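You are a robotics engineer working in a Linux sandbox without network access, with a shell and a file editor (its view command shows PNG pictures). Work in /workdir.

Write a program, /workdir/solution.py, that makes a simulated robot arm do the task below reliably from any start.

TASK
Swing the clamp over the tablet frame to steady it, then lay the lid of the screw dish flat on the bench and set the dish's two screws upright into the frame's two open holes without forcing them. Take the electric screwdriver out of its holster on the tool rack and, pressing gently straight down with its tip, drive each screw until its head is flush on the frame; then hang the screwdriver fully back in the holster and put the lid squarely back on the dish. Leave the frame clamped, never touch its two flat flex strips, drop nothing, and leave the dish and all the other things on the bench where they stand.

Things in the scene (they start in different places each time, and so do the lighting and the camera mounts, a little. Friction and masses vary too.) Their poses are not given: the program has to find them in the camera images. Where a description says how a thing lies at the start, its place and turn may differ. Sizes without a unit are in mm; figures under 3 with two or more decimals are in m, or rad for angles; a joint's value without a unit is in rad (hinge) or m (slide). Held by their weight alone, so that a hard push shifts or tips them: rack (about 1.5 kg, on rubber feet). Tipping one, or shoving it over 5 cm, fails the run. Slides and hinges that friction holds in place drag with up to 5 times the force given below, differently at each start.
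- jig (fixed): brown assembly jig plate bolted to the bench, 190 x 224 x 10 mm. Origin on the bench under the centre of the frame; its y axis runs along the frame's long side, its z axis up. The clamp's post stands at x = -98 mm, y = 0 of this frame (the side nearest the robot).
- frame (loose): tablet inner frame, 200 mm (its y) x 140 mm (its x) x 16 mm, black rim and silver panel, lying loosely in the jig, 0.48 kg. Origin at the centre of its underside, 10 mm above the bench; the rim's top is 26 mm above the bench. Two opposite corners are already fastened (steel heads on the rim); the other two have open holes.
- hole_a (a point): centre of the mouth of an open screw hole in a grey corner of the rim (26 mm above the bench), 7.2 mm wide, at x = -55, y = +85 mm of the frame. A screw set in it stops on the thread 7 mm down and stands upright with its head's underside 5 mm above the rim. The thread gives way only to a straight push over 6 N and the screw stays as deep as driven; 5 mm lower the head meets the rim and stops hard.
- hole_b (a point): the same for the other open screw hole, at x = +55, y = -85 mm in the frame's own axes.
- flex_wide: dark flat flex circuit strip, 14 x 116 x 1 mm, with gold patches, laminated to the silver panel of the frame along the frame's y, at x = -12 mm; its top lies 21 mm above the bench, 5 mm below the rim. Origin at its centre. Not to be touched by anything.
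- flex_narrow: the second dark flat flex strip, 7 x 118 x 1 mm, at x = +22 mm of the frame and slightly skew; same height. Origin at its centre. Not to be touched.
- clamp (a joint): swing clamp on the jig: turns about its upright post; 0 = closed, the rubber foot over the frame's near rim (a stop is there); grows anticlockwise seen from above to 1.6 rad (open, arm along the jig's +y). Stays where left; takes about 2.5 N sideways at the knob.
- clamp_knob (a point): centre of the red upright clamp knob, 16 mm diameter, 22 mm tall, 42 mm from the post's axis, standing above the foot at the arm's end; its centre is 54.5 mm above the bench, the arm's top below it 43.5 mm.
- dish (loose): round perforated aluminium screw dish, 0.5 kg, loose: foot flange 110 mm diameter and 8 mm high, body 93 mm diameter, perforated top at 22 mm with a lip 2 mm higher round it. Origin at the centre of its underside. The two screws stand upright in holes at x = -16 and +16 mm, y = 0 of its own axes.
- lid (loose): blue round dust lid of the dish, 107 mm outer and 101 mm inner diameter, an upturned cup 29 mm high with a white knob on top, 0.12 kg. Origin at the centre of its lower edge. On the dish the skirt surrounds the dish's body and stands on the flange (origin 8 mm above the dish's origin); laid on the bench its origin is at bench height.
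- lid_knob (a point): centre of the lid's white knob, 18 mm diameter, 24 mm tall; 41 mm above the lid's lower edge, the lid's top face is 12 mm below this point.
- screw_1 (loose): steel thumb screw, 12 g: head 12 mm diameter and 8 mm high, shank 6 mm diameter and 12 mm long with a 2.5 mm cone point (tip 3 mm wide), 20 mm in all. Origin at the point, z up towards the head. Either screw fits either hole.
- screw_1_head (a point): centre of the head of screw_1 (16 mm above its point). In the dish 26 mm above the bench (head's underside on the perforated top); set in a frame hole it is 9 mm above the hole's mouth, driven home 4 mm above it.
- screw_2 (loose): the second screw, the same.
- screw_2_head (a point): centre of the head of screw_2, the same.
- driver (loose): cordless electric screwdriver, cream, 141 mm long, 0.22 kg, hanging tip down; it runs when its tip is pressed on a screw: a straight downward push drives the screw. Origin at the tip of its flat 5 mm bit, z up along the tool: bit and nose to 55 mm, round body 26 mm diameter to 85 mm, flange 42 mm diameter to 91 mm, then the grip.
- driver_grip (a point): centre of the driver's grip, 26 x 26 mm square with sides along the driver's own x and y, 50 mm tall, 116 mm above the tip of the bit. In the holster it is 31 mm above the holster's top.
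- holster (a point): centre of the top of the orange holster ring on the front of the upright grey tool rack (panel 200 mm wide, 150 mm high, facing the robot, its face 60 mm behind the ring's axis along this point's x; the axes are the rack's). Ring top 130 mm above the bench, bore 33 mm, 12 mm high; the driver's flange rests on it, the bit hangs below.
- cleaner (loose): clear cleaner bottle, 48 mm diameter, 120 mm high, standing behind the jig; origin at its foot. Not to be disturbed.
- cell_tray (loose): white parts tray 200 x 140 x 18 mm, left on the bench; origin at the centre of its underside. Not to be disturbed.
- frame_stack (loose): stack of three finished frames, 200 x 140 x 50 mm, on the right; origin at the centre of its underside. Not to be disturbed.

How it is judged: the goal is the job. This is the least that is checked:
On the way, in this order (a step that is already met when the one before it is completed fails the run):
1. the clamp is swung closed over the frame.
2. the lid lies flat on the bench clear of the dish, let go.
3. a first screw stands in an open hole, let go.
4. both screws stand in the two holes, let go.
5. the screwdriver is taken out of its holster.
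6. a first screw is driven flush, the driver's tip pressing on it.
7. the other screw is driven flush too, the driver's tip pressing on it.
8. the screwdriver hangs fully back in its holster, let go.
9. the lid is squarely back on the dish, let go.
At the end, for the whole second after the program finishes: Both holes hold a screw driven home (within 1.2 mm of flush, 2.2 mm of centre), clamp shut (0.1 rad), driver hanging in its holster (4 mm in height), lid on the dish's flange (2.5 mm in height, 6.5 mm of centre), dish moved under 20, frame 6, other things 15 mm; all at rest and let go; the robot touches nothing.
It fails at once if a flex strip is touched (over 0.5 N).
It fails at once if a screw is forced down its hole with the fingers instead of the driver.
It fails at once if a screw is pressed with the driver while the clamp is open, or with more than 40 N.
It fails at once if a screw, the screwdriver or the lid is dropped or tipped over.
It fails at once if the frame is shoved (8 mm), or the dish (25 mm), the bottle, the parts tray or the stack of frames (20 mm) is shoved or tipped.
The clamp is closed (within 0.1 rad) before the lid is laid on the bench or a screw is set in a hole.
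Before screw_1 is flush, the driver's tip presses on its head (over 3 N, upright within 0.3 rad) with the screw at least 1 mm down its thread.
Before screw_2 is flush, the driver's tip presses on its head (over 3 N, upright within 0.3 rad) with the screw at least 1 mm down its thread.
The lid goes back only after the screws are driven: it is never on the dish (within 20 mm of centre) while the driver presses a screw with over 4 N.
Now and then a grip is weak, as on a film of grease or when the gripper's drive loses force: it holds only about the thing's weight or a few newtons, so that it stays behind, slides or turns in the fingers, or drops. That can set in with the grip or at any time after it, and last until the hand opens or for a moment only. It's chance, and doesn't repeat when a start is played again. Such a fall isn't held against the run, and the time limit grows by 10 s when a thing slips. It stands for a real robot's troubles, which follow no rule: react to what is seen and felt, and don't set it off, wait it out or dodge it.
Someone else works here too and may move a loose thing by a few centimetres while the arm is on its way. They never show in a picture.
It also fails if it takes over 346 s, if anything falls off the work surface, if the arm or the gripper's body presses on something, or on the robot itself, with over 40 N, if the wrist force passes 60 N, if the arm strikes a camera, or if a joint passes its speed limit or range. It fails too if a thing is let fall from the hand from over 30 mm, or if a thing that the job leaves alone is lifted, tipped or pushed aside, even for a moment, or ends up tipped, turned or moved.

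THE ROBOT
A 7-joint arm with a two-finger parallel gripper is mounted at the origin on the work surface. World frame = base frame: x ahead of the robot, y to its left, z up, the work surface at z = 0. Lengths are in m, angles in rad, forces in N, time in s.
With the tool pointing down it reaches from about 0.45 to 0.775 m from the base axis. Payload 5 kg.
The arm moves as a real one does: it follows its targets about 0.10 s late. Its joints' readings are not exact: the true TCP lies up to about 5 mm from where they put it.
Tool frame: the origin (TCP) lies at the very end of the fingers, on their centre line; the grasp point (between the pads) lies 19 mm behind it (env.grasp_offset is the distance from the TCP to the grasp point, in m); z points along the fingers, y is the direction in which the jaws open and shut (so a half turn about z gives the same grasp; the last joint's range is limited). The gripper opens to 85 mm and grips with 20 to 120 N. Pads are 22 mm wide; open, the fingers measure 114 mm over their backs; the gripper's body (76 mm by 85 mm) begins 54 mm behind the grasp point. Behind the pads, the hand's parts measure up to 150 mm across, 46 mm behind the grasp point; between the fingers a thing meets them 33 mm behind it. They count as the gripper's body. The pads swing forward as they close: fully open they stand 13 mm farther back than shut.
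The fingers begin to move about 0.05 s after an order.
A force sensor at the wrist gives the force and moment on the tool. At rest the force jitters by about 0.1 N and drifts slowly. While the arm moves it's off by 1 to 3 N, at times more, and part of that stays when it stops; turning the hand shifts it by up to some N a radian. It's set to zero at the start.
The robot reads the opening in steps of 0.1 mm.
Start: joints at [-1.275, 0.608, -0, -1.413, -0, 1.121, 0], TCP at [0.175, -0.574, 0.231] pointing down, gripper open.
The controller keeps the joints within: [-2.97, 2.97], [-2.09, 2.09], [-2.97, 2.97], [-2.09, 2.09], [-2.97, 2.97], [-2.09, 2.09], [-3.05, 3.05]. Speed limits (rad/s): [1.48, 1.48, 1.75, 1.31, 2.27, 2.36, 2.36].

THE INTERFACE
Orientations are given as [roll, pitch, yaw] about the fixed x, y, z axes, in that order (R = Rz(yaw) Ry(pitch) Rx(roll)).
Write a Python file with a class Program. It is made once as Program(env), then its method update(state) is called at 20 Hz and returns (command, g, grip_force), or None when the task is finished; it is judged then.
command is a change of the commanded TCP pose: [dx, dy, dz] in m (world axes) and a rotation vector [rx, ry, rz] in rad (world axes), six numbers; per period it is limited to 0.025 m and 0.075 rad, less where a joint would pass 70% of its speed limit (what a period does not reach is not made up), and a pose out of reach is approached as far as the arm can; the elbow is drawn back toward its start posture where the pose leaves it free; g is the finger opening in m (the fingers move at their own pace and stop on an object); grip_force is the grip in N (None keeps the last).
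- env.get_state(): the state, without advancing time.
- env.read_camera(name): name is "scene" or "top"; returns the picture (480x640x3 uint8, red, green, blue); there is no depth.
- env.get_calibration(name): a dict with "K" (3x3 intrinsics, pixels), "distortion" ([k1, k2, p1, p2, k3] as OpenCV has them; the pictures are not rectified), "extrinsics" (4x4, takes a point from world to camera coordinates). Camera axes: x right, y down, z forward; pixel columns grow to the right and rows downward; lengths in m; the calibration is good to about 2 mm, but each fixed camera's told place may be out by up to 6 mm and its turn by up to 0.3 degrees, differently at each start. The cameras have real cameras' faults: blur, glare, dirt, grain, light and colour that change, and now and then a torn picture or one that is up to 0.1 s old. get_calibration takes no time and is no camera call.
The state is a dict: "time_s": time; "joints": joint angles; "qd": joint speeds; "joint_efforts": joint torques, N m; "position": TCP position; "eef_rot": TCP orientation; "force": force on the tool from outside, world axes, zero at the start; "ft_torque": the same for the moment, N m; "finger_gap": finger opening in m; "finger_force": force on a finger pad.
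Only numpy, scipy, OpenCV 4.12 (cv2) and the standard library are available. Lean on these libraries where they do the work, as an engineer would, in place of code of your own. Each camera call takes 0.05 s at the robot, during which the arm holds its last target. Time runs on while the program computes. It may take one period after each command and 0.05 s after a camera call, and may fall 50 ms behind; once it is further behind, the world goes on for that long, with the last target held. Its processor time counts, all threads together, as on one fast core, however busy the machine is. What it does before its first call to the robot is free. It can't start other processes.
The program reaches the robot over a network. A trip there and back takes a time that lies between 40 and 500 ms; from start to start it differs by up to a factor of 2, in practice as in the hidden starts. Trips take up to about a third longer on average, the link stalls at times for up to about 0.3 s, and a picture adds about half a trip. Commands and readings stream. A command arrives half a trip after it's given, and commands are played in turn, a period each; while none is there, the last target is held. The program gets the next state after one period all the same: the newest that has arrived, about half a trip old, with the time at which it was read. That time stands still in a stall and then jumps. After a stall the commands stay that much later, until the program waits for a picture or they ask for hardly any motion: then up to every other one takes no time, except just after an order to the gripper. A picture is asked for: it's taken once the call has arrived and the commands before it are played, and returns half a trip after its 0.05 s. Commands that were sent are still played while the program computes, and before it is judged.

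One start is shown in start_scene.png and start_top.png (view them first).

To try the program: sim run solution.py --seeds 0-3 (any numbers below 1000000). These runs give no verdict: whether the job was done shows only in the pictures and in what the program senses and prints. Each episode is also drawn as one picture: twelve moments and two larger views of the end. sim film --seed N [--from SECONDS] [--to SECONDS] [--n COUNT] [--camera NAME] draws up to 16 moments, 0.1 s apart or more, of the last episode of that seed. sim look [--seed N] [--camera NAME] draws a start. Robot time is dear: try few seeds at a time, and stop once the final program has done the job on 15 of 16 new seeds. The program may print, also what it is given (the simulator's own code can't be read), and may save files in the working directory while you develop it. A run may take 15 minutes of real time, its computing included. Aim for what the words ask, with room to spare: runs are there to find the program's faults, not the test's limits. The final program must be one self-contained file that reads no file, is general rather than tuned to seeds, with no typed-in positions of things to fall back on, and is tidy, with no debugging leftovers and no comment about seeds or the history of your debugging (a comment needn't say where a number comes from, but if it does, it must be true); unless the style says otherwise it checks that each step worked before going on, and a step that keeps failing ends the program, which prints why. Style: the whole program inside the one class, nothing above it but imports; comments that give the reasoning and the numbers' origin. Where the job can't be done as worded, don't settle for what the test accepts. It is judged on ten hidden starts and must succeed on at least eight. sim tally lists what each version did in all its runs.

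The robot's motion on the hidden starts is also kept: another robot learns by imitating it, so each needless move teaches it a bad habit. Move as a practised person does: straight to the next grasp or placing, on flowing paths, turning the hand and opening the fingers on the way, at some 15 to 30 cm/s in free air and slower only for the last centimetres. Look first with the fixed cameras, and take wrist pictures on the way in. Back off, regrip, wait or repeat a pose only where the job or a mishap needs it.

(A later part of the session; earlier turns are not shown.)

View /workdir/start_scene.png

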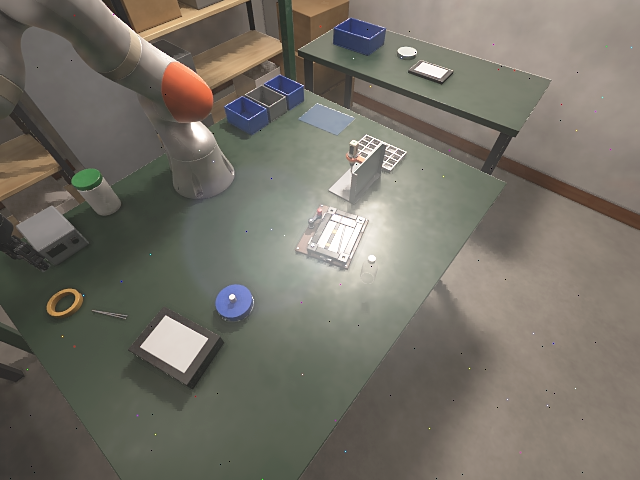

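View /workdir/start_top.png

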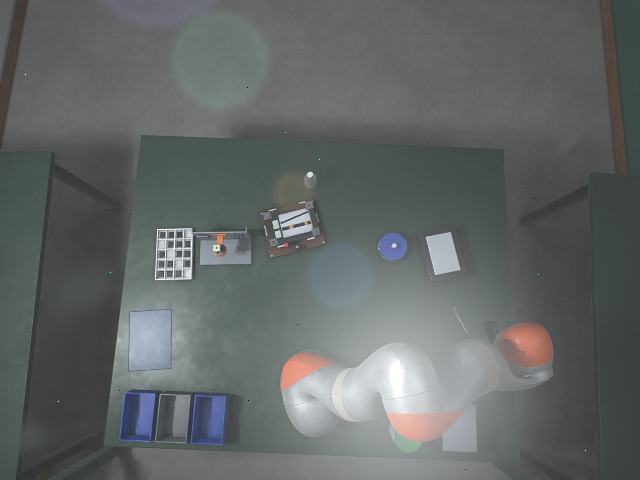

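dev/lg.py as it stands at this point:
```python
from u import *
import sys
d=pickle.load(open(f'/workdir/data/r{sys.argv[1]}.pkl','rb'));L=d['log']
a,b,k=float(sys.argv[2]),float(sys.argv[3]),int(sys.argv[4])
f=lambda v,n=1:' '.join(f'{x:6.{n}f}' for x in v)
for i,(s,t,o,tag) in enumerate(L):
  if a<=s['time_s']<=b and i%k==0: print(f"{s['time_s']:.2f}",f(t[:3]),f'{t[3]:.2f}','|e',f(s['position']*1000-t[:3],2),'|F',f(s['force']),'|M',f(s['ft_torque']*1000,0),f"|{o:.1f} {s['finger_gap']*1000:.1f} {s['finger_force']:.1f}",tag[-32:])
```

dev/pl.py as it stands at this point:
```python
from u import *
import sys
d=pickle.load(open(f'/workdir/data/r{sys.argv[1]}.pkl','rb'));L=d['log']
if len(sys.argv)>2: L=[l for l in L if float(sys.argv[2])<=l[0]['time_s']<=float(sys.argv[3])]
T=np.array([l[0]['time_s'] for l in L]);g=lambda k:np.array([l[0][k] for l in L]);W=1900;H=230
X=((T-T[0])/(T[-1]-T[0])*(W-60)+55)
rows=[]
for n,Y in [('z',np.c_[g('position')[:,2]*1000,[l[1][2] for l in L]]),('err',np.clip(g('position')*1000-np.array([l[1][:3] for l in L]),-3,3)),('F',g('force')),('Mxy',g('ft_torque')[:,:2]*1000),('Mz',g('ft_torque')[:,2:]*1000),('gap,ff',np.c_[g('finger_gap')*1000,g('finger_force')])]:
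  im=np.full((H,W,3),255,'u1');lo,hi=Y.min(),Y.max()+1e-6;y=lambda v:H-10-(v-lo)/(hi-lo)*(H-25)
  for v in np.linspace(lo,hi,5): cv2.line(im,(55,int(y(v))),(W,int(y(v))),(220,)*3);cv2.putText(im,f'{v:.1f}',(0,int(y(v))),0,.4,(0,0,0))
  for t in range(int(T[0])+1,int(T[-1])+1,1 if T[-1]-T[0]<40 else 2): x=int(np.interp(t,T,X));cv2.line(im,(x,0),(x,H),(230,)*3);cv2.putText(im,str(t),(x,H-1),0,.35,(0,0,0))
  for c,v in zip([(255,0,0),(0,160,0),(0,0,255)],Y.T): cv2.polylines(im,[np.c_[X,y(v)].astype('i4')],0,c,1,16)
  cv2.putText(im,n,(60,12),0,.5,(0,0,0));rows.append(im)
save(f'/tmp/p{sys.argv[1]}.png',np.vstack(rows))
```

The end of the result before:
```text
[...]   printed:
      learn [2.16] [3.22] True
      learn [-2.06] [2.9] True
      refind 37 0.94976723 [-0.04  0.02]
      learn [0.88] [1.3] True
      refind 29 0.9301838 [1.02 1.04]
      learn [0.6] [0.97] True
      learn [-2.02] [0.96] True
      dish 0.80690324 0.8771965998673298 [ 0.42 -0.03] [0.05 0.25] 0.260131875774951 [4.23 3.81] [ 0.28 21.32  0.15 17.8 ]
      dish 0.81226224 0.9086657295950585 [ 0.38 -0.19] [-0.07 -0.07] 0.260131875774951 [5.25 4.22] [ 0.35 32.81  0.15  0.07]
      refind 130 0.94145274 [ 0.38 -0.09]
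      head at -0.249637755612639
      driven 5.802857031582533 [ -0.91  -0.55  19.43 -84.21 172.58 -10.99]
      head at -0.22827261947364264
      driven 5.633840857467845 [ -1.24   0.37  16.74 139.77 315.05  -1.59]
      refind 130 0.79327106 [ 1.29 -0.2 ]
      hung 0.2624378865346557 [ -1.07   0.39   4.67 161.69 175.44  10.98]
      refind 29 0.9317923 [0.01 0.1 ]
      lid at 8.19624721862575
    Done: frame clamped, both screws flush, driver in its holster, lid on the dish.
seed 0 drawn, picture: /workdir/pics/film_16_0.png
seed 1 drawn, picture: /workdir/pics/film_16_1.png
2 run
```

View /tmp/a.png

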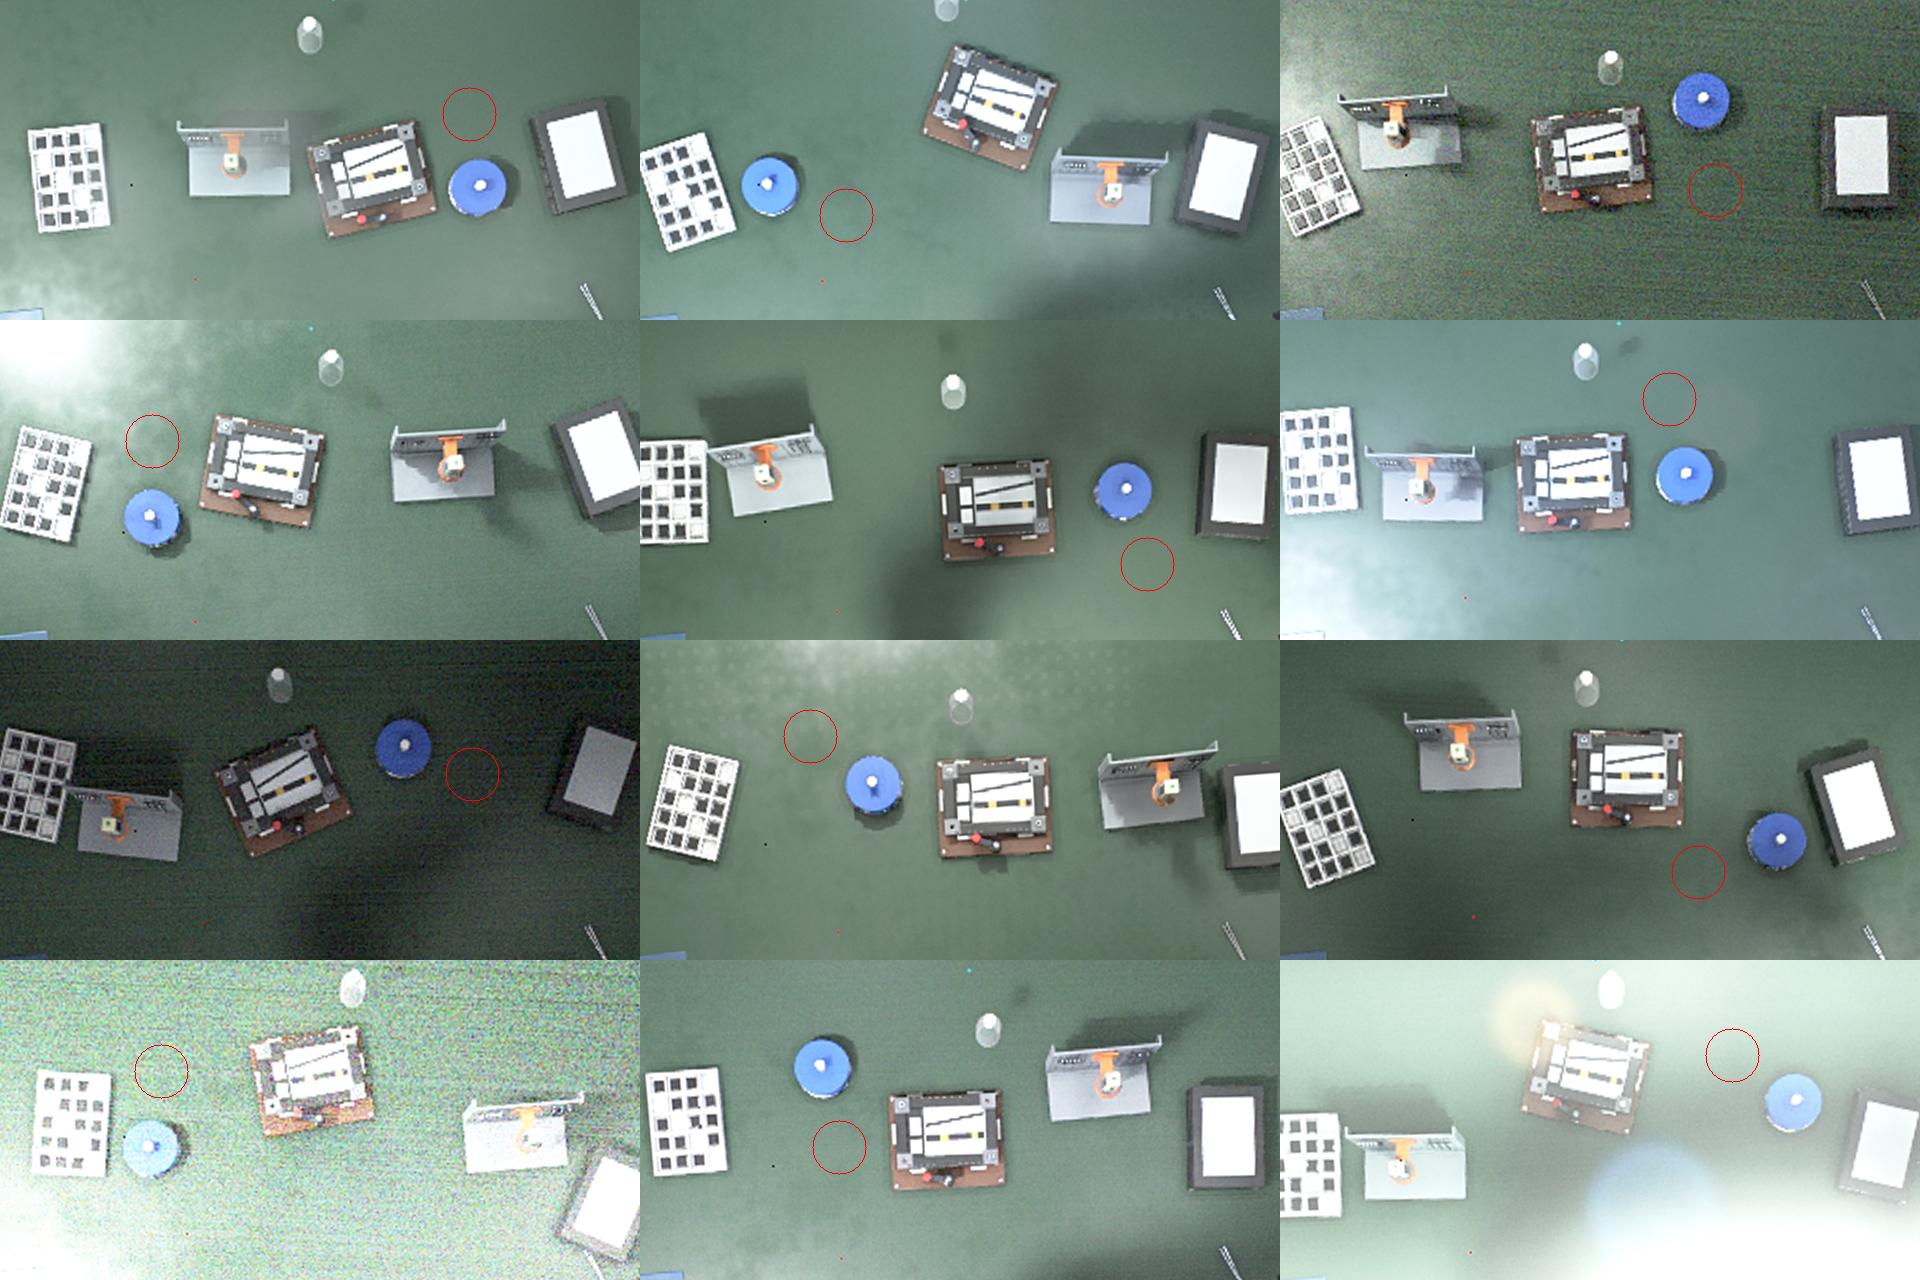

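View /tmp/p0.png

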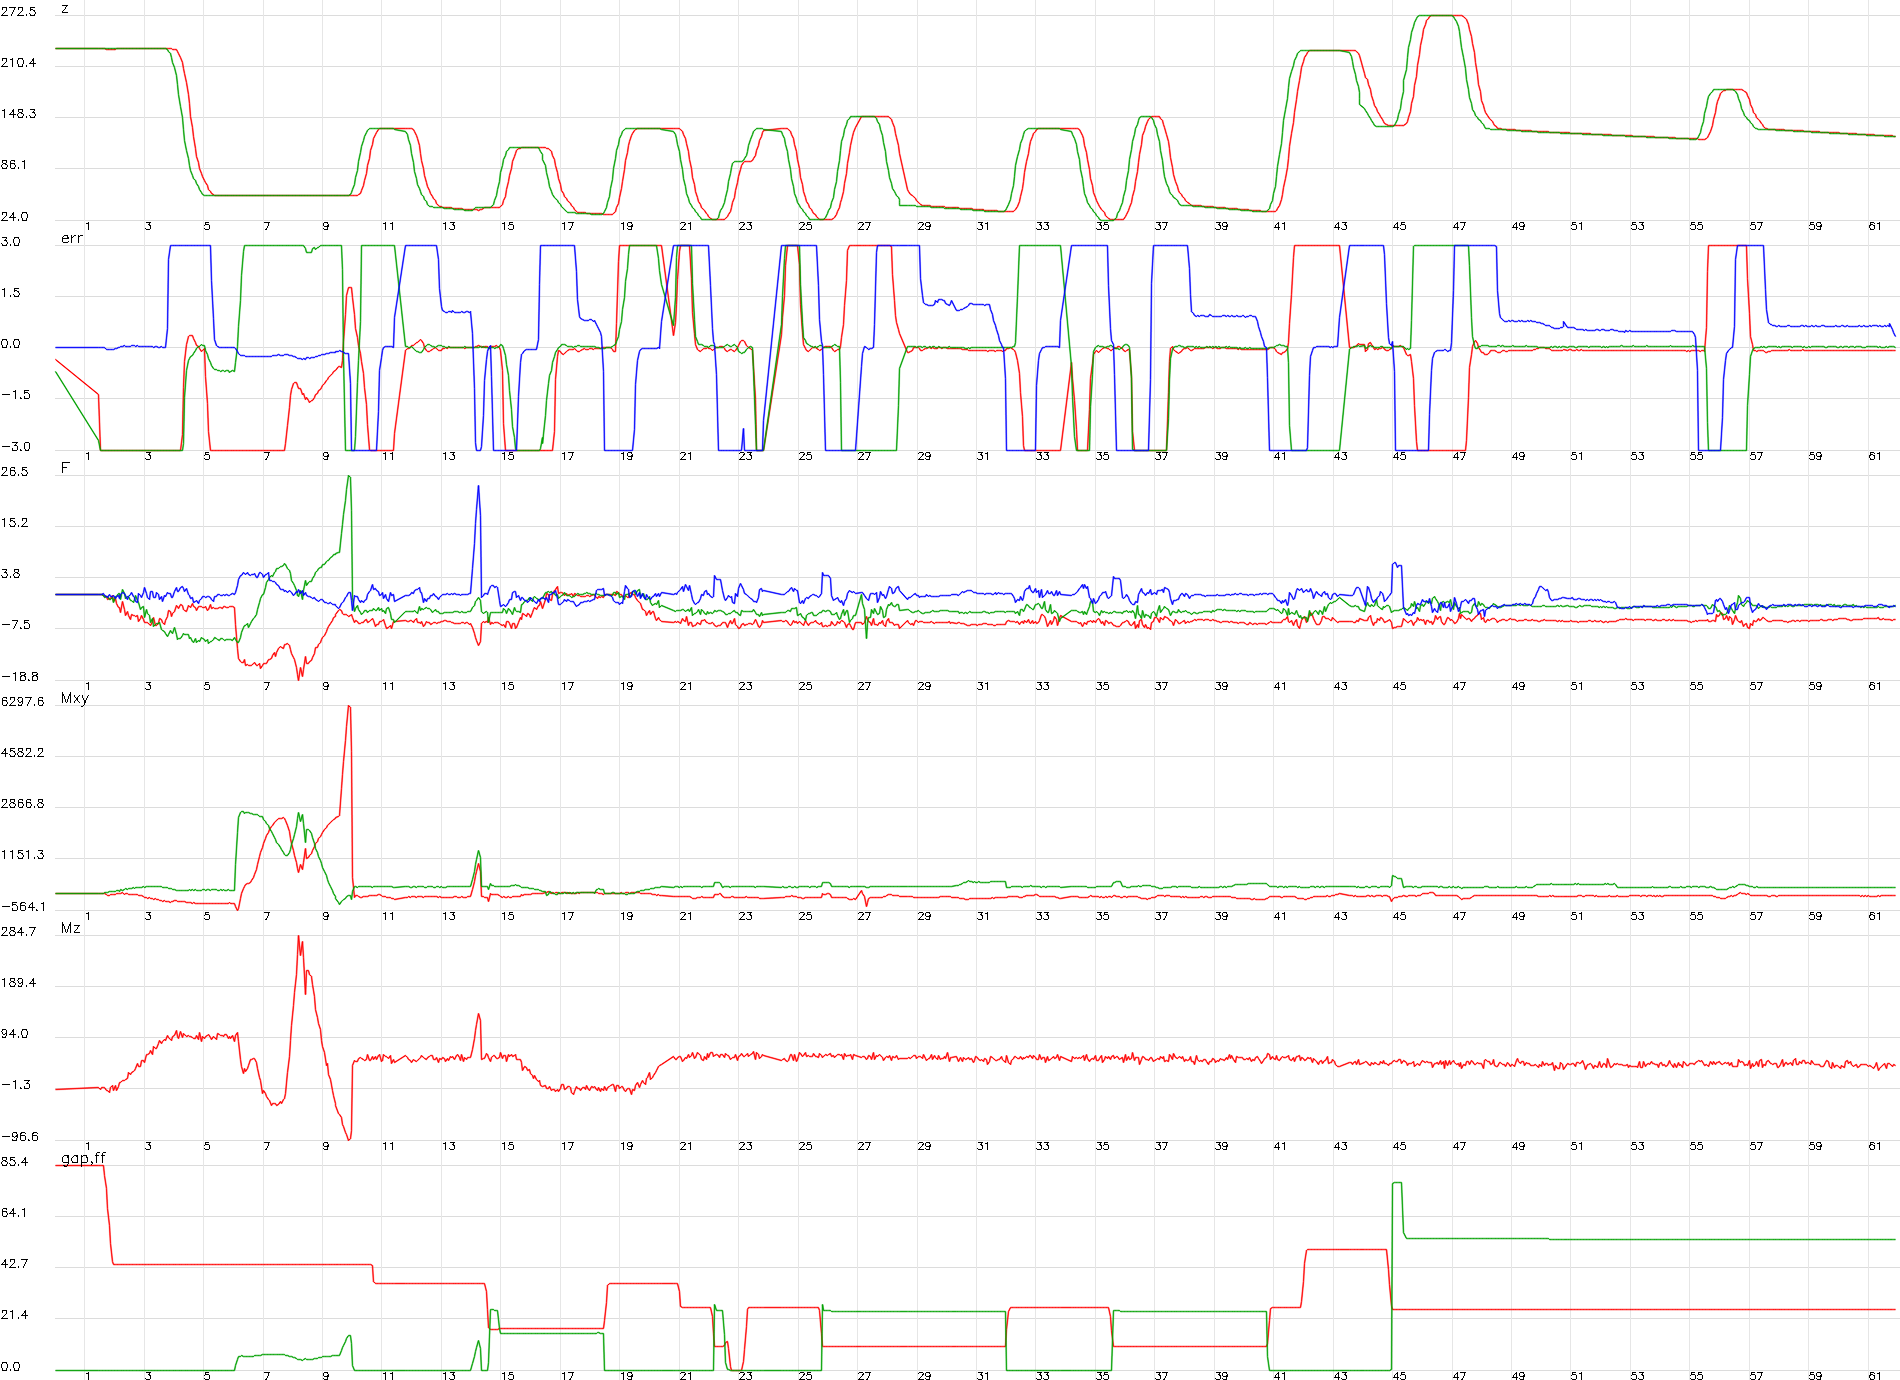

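```bash
cd /workdir/dev; python3 lg.py 0 21.9 22.9 1; python3 lg.py 0 44.8 45.8 1;python3 lg.py 0 49.4 53 4; python3 pl.py 1 38 72; cd ..; sim film --seed 0 --from 45 --to 62 --n 6; python3 - <<'E'
import cv2
a=cv2.imread('pics/film_16_0.png')[675:,600:];b=cv2.imread('pics/film_16_1.png')[675:,600:]
import numpy as np
cv2.imwrite('/tmp/a.png',cv2.resize(np.hstack([a[90:330,170:410],b[90:330,170:410]]),None,fx=4,fy=4,interpolation=cv2.INTER_CUBIC))
E
```

View /tmp/p1.png

View /tmp/a.png

```text
21.91  478.8 -324.5   24.0 0.33 |e  -0.02   0.02   8.11 |F   -6.0   -4.3    0.9 |M   -143    216     53 |0.0 26.0 0.0 insist/set_screw/grasp
21.95  478.8 -324.5   24.0 0.33 |e  -0.00   0.02   6.12 |F   -6.1   -3.7    0.2 |M   -140    221     65 |0.0 26.0 0.0 insist/set_screw/grasp
21.99  478.8 -324.5   24.0 0.33 |e  -0.02   0.01   4.14 |F   -6.4   -4.1    0.3 |M   -132    217     57 |0.0 26.0 0.0 insist/set_screw/grasp
22.05  478.8 -324.5   24.0 0.33 |e  -0.04   0.05   1.82 |F   -6.4   -4.0   -0.4 |M   -133    223     66 |0.0 26.0 0.0 insist/set_screw/grasp
22.11  478.8 -324.5   24.0 0.33 |e  -0.09   0.06   0.56 |F   -6.1   -4.2   -0.5 |M   -136    219     65 |0.0 22.4 0.0 insist/set_screw/grasp
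22.16  478.8 -324.5   24.0 0.33 |e  -0.06   0.07   0.17 |F   -6.3   -4.0   -0.4 |M   -142    213     59 |0.0 15.2 0.0 insist/set_screw/grasp
22.20  478.8 -324.5   24.0 0.33 |e  -0.04   0.03   0.07 |F   -6.8   -3.5    4.2 |M    -39    350     60 |0.0 9.8 27.2 insist/set_screw/grasp
22.25  478.8 -324.5   24.9 0.33 |e   0.01   0.01  -0.78 |F   -6.9   -3.6    3.5 |M    -35    342     62 |0.0 9.8 24.7 insist/set_screw/carry
22.31  478.8 -324.5   27.4 0.33 |e   0.01  -0.00  -3.33 |F   -6.8   -3.5    3.4 |M    -32    344     60 |0.0 9.8 24.7 insist/set_screw/carry
22.36  478.8 -324.5   31.3 0.33 |e   0.03   0.00  -7.20 |F   -6.8   -3.4    3.5 |M    -24    342     56 |0.0 9.8 24.7 insist/set_screw/carry
22.40  478.8 -324.5   35.2 0.33 |e   0.03  -0.01 -11.16 |F   -6.8   -3.4    3.3 |M    -20    328     63 |0.0 9.8 24.7 insist/set_screw/carry
22.46  478.8 -324.5   39.3 0.33 |e   0.03   0.00 -15.22 |F   -6.0   -3.7    0.9 |M   -102    203     63 |0.0 9.8 24.7 insist/set_screw/carry
22.51  478.8 -324.5   44.6 0.33 |e  -0.04   0.04 -20.30 |F   -6.2   -3.9   -0.8 |M   -142    214     56 |0.0 10.4 14.9 insist/set_screw/carry
22.56  478.8 -324.5   51.6 0.33 |e  -0.09   0.07 -26.21 |F   -6.1   -4.3   -1.3 |M   -156    217     64 |0.0 11.6 3.2 insist/set_screw/carry
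22.61  478.8 -324.5   60.4 0.33 |e  -0.12   0.10 -32.61 |F   -7.1   -4.3   -0.6 |M   -148    230     60 |0.0 11.9 0.3 insist/set_screw/carry
22.66  478.8 -324.5   70.9 0.33 |e  -0.08   0.07 -39.76 |F   -6.5   -4.2   -0.2 |M   -142    219     61 |0.0 9.1 0.1 insist/set_screw/carry
22.71  478.8 -324.5   80.6 0.33 |e  -0.05   0.03 -45.72 |F   -5.6   -4.1   -0.6 |M   -151    198     54 |0.0 1.3 0.0 insist/set_screw/carry
22.76  478.8 -324.5   87.9 0.33 |e  -0.06   0.04 -48.65 |F   -6.4   -4.0   -0.4 |M   -126    210     55 |0.0 0.0 0.0 insist/set_screw/carry
22.81  478.8 -324.5   92.8 0.33 |e  -0.09   0.07 -48.08 |F   -6.3   -3.6   -1.7 |M   -117    212     57 |0.0 0.0 0.0 insist/set_screw/carry
22.86  478.8 -324.5   95.2 0.33 |e  -0.11   0.08 -43.59 |F   -5.3   -3.4   -2.0 |M   -137    212     56 |0.0 0.0 0.0 insist/set_screw/carry
44.85  509.1  162.7  137.9 0.02 |e  -0.10  -0.01   0.30 |F   -5.7   -2.4   -0.4 |M   -101    208     41 |0.0 41.7 0.0 insist/take_driver/grasp
44.89  509.1  162.7  137.9 0.02 |e  -0.05  -0.01   0.12 |F   -5.5   -2.7   -0.1 |M   -101    199     46 |0.0 35.5 0.0 insist/take_driver/grasp
44.95  509.1  162.7  137.9 0.02 |e  -0.02  -0.04   0.05 |F   -6.2   -4.0    0.6 |M   -289    266     46 |0.0 26.7 0.3 insist/take_driver/grasp
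44.99  509.1  162.7  137.9 0.02 |e   0.05   0.02   0.17 |F   -7.5   -3.8    6.6 |M   -227    596     49 |0.0 25.2 77.9 insist/take_driver/grasp
45.05  509.1  162.7  138.8 0.02 |e   0.03   0.02  -0.71 |F   -7.2   -3.5    7.1 |M   -161    565     51 |0.0 25.2 77.9 insist/drive_screw/carry
45.08  509.1  162.7  141.4 0.02 |e   0.03   0.03  -3.27 |F   -7.2   -3.4    7.2 |M   -156    562     49 |0.0 25.2 77.9 insist/drive_screw/carry
45.15  509.1  162.7  145.7 0.02 |e   0.04   0.03  -7.57 |F   -7.0   -3.4    6.0 |M   -129    488     49 |0.0 25.2 78.0 insist/drive_screw/carry
45.20  509.1  162.7  151.7 0.02 |e   0.03   0.03 -13.58 |F   -6.9   -3.4    6.4 |M   -123    493     52 |0.0 25.2 78.0 insist/drive_screw/carry
45.25  509.1  162.7  159.4 0.02 |e   0.05   0.03 -21.29 |F   -6.9   -3.3    6.4 |M   -125    494     52 |0.0 25.2 78.0 insist/drive_screw/carry
45.28  509.1  162.7  168.8 0.02 |e   0.03   0.02 -30.74 |F   -6.9   -3.3    6.4 |M   -120    499     46 |0.0 25.2 78.0 insist/drive_screw/carry
45.35  509.1  162.7  180.0 0.02 |e  -0.01   0.03 -41.81 |F   -5.3   -2.7   -2.8 |M    -93    172     52 |0.0 25.4 57.3 insist/drive_screw/carry
45.35  509.1  162.7  192.8 0.02 |e  -0.01   0.03 -54.68 |F   -5.3   -2.7   -2.8 |M    -93    172     52 |0.0 25.4 57.3 insist/drive_screw/carry
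45.45  509.1  162.7  206.7 0.02 |e  -0.20  -0.05 -65.89 |F   -5.9   -3.1   -4.4 |M   -104    208     47 |0.0 25.4 54.7 insist/drive_screw/carry
45.49  509.1  162.7  220.4 0.02 |e  -0.23  -0.04 -76.71 |F   -6.1   -3.4   -4.2 |M   -101    212     42 |0.0 25.4 54.7 insist/drive_screw/carry
45.53  509.1  162.7  232.6 0.02 |e  -0.22  -0.04 -84.90 |F   -6.1   -3.1   -4.6 |M    -95    213     45 |0.0 25.4 54.7 insist/drive_screw/carry
45.59  509.1  162.7  243.1 0.02 |e  -0.21  -0.04 -87.82 |F   -5.8   -2.9   -4.3 |M    -86    214     46 |0.0 25.4 54.7 insist/drive_screw/carry
45.65  509.3  161.8  251.8 0.02 |e  -0.40   0.80 -86.64 |F   -5.8   -2.0   -4.6 |M    -88    214     46 |0.0 25.4 54.7 insist/drive_screw/carry
45.69  509.9  159.7  258.6 0.02 |e  -0.92   2.95 -84.97 |F   -6.7   -2.5   -3.8 |M    -79    197     50 |0.0 25.4 54.7 insist/drive_screw/carry
45.75  510.7  156.4  263.9 0.02 |e  -1.68   6.27 -76.41 |F   -6.1   -1.5   -4.1 |M    -87    209     40 |0.0 25.4 54.7 insist/drive_screw/carry
45.79  511.9  152.0  267.9 0.02 |e  -2.76  10.72 -69.57 |F   -6.0   -3.1   -2.3 |M   -101    210     44 |0.0 25.4 54.7 insist/drive_screw/carry
49.45  594.2 -166.5  131.6 0.02 |e  -0.10   0.03   0.77 |F   -5.6   -2.3   -2.0 |M    -73    197     43 |0.0 25.4 54.7 insist/drive_screw/feel
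49.64  594.2 -166.5  131.1 0.02 |e  -0.09   0.02   0.79 |F   -5.6   -2.4   -2.4 |M    -86    203     42 |0.0 25.4 54.7 insist/drive_screw/feel
49.85  594.2 -166.5  130.8 0.02 |e  -0.04   0.03   0.74 |F   -5.7   -2.5    0.4 |M    -93    275     41 |0.0 25.4 54.8 insist/drive_screw/feel
50.05  594.2 -166.5  130.4 0.02 |e  -0.01  -0.01   0.69 |F   -5.6   -2.4    1.5 |M   -114    294     50 |0.0 25.4 54.7 insist/drive_screw/feel
50.25  594.2 -166.5  130.1 0.02 |e  -0.02   0.00   0.65 |F   -5.7   -2.6    0.5 |M   -105    297     41 |0.0 25.4 54.6 insist/drive_screw/feel
50.44  594.2 -166.5  129.8 0.02 |e  -0.08   0.02   0.57 |F   -5.6   -2.5   -1.0 |M    -99    292     32 |0.0 25.4 54.4 insist/drive_screw/feel
50.64  594.2 -166.5  129.4 0.02 |e  -0.08   0.01   0.60 |F   -5.8   -2.4   -0.9 |M   -101    302     47 |0.0 25.4 54.4 insist/drive_screw/feel
50.73  594.2 -166.5  129.1 0.02 |e  -0.07   0.02   0.77 |F   -5.8   -2.5   -0.7 |M   -102    295     35 |0.0 25.4 54.4 insist/drive_screw/feel
51.05  594.2 -166.5  128.8 0.02 |e  -0.08   0.03   0.59 |F   -5.8   -2.6   -0.6 |M   -101    298     46 |0.0 25.4 54.4 insist/drive_screw/feel
51.24  594.2 -166.5  128.4 0.02 |e  -0.09   0.02   0.52 |F   -6.0   -2.6   -0.9 |M    -92    307     47 |0.0 25.4 54.4 insist/drive_screw/feel
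51.45  594.2 -166.5  128.1 0.02 |e  -0.09   0.03   0.50 |F   -5.9   -2.4   -1.1 |M   -101    300     43 |0.0 25.4 54.4 insist/drive_screw/feel
51.65  594.2 -166.5  127.8 0.02 |e  -0.08   0.02   0.51 |F   -5.8   -2.4   -1.0 |M    -91    291     46 |0.0 25.4 54.4 insist/drive_screw/feel
51.84  594.2 -166.5  127.4 0.02 |e  -0.09   0.02   0.52 |F   -5.9   -2.6   -1.3 |M    -90    299     40 |0.0 25.4 54.4 insist/drive_screw/feel
52.04  594.2 -166.5  127.1 0.02 |e  -0.08   0.01   0.52 |F   -5.9   -2.7   -1.3 |M   -110    302     38 |0.0 25.4 54.4 insist/drive_screw/feel
52.24  594.2 -166.5  126.8 0.02 |e  -0.09   0.01   0.51 |F   -6.1   -2.7   -1.5 |M   -110    308     54 |0.0 25.4 54.4 insist/drive_screw/feel
52.45  594.2 -166.5  126.4 0.02 |e  -0.10   0.02   0.50 |F   -6.0   -2.9   -1.4 |M   -111    311     45 |0.0 25.4 54.4 insist/drive_screw/feel
52.64  594.2 -166.5  126.1 0.02 |e  -0.09   0.02   0.47 |F   -5.5   -3.0   -2.8 |M    -98    199     44 |0.0 25.4 54.3 insist/drive_screw/feel
52.84  594.2 -166.5  125.8 0.02 |e  -0.08   0.04   0.48 |F   -5.3   -2.8   -2.9 |M   -100    188     42 |0.0 25.4 54.3 insist/drive_screw/feel
picture: /workdir/pics/part_0_0.png
```

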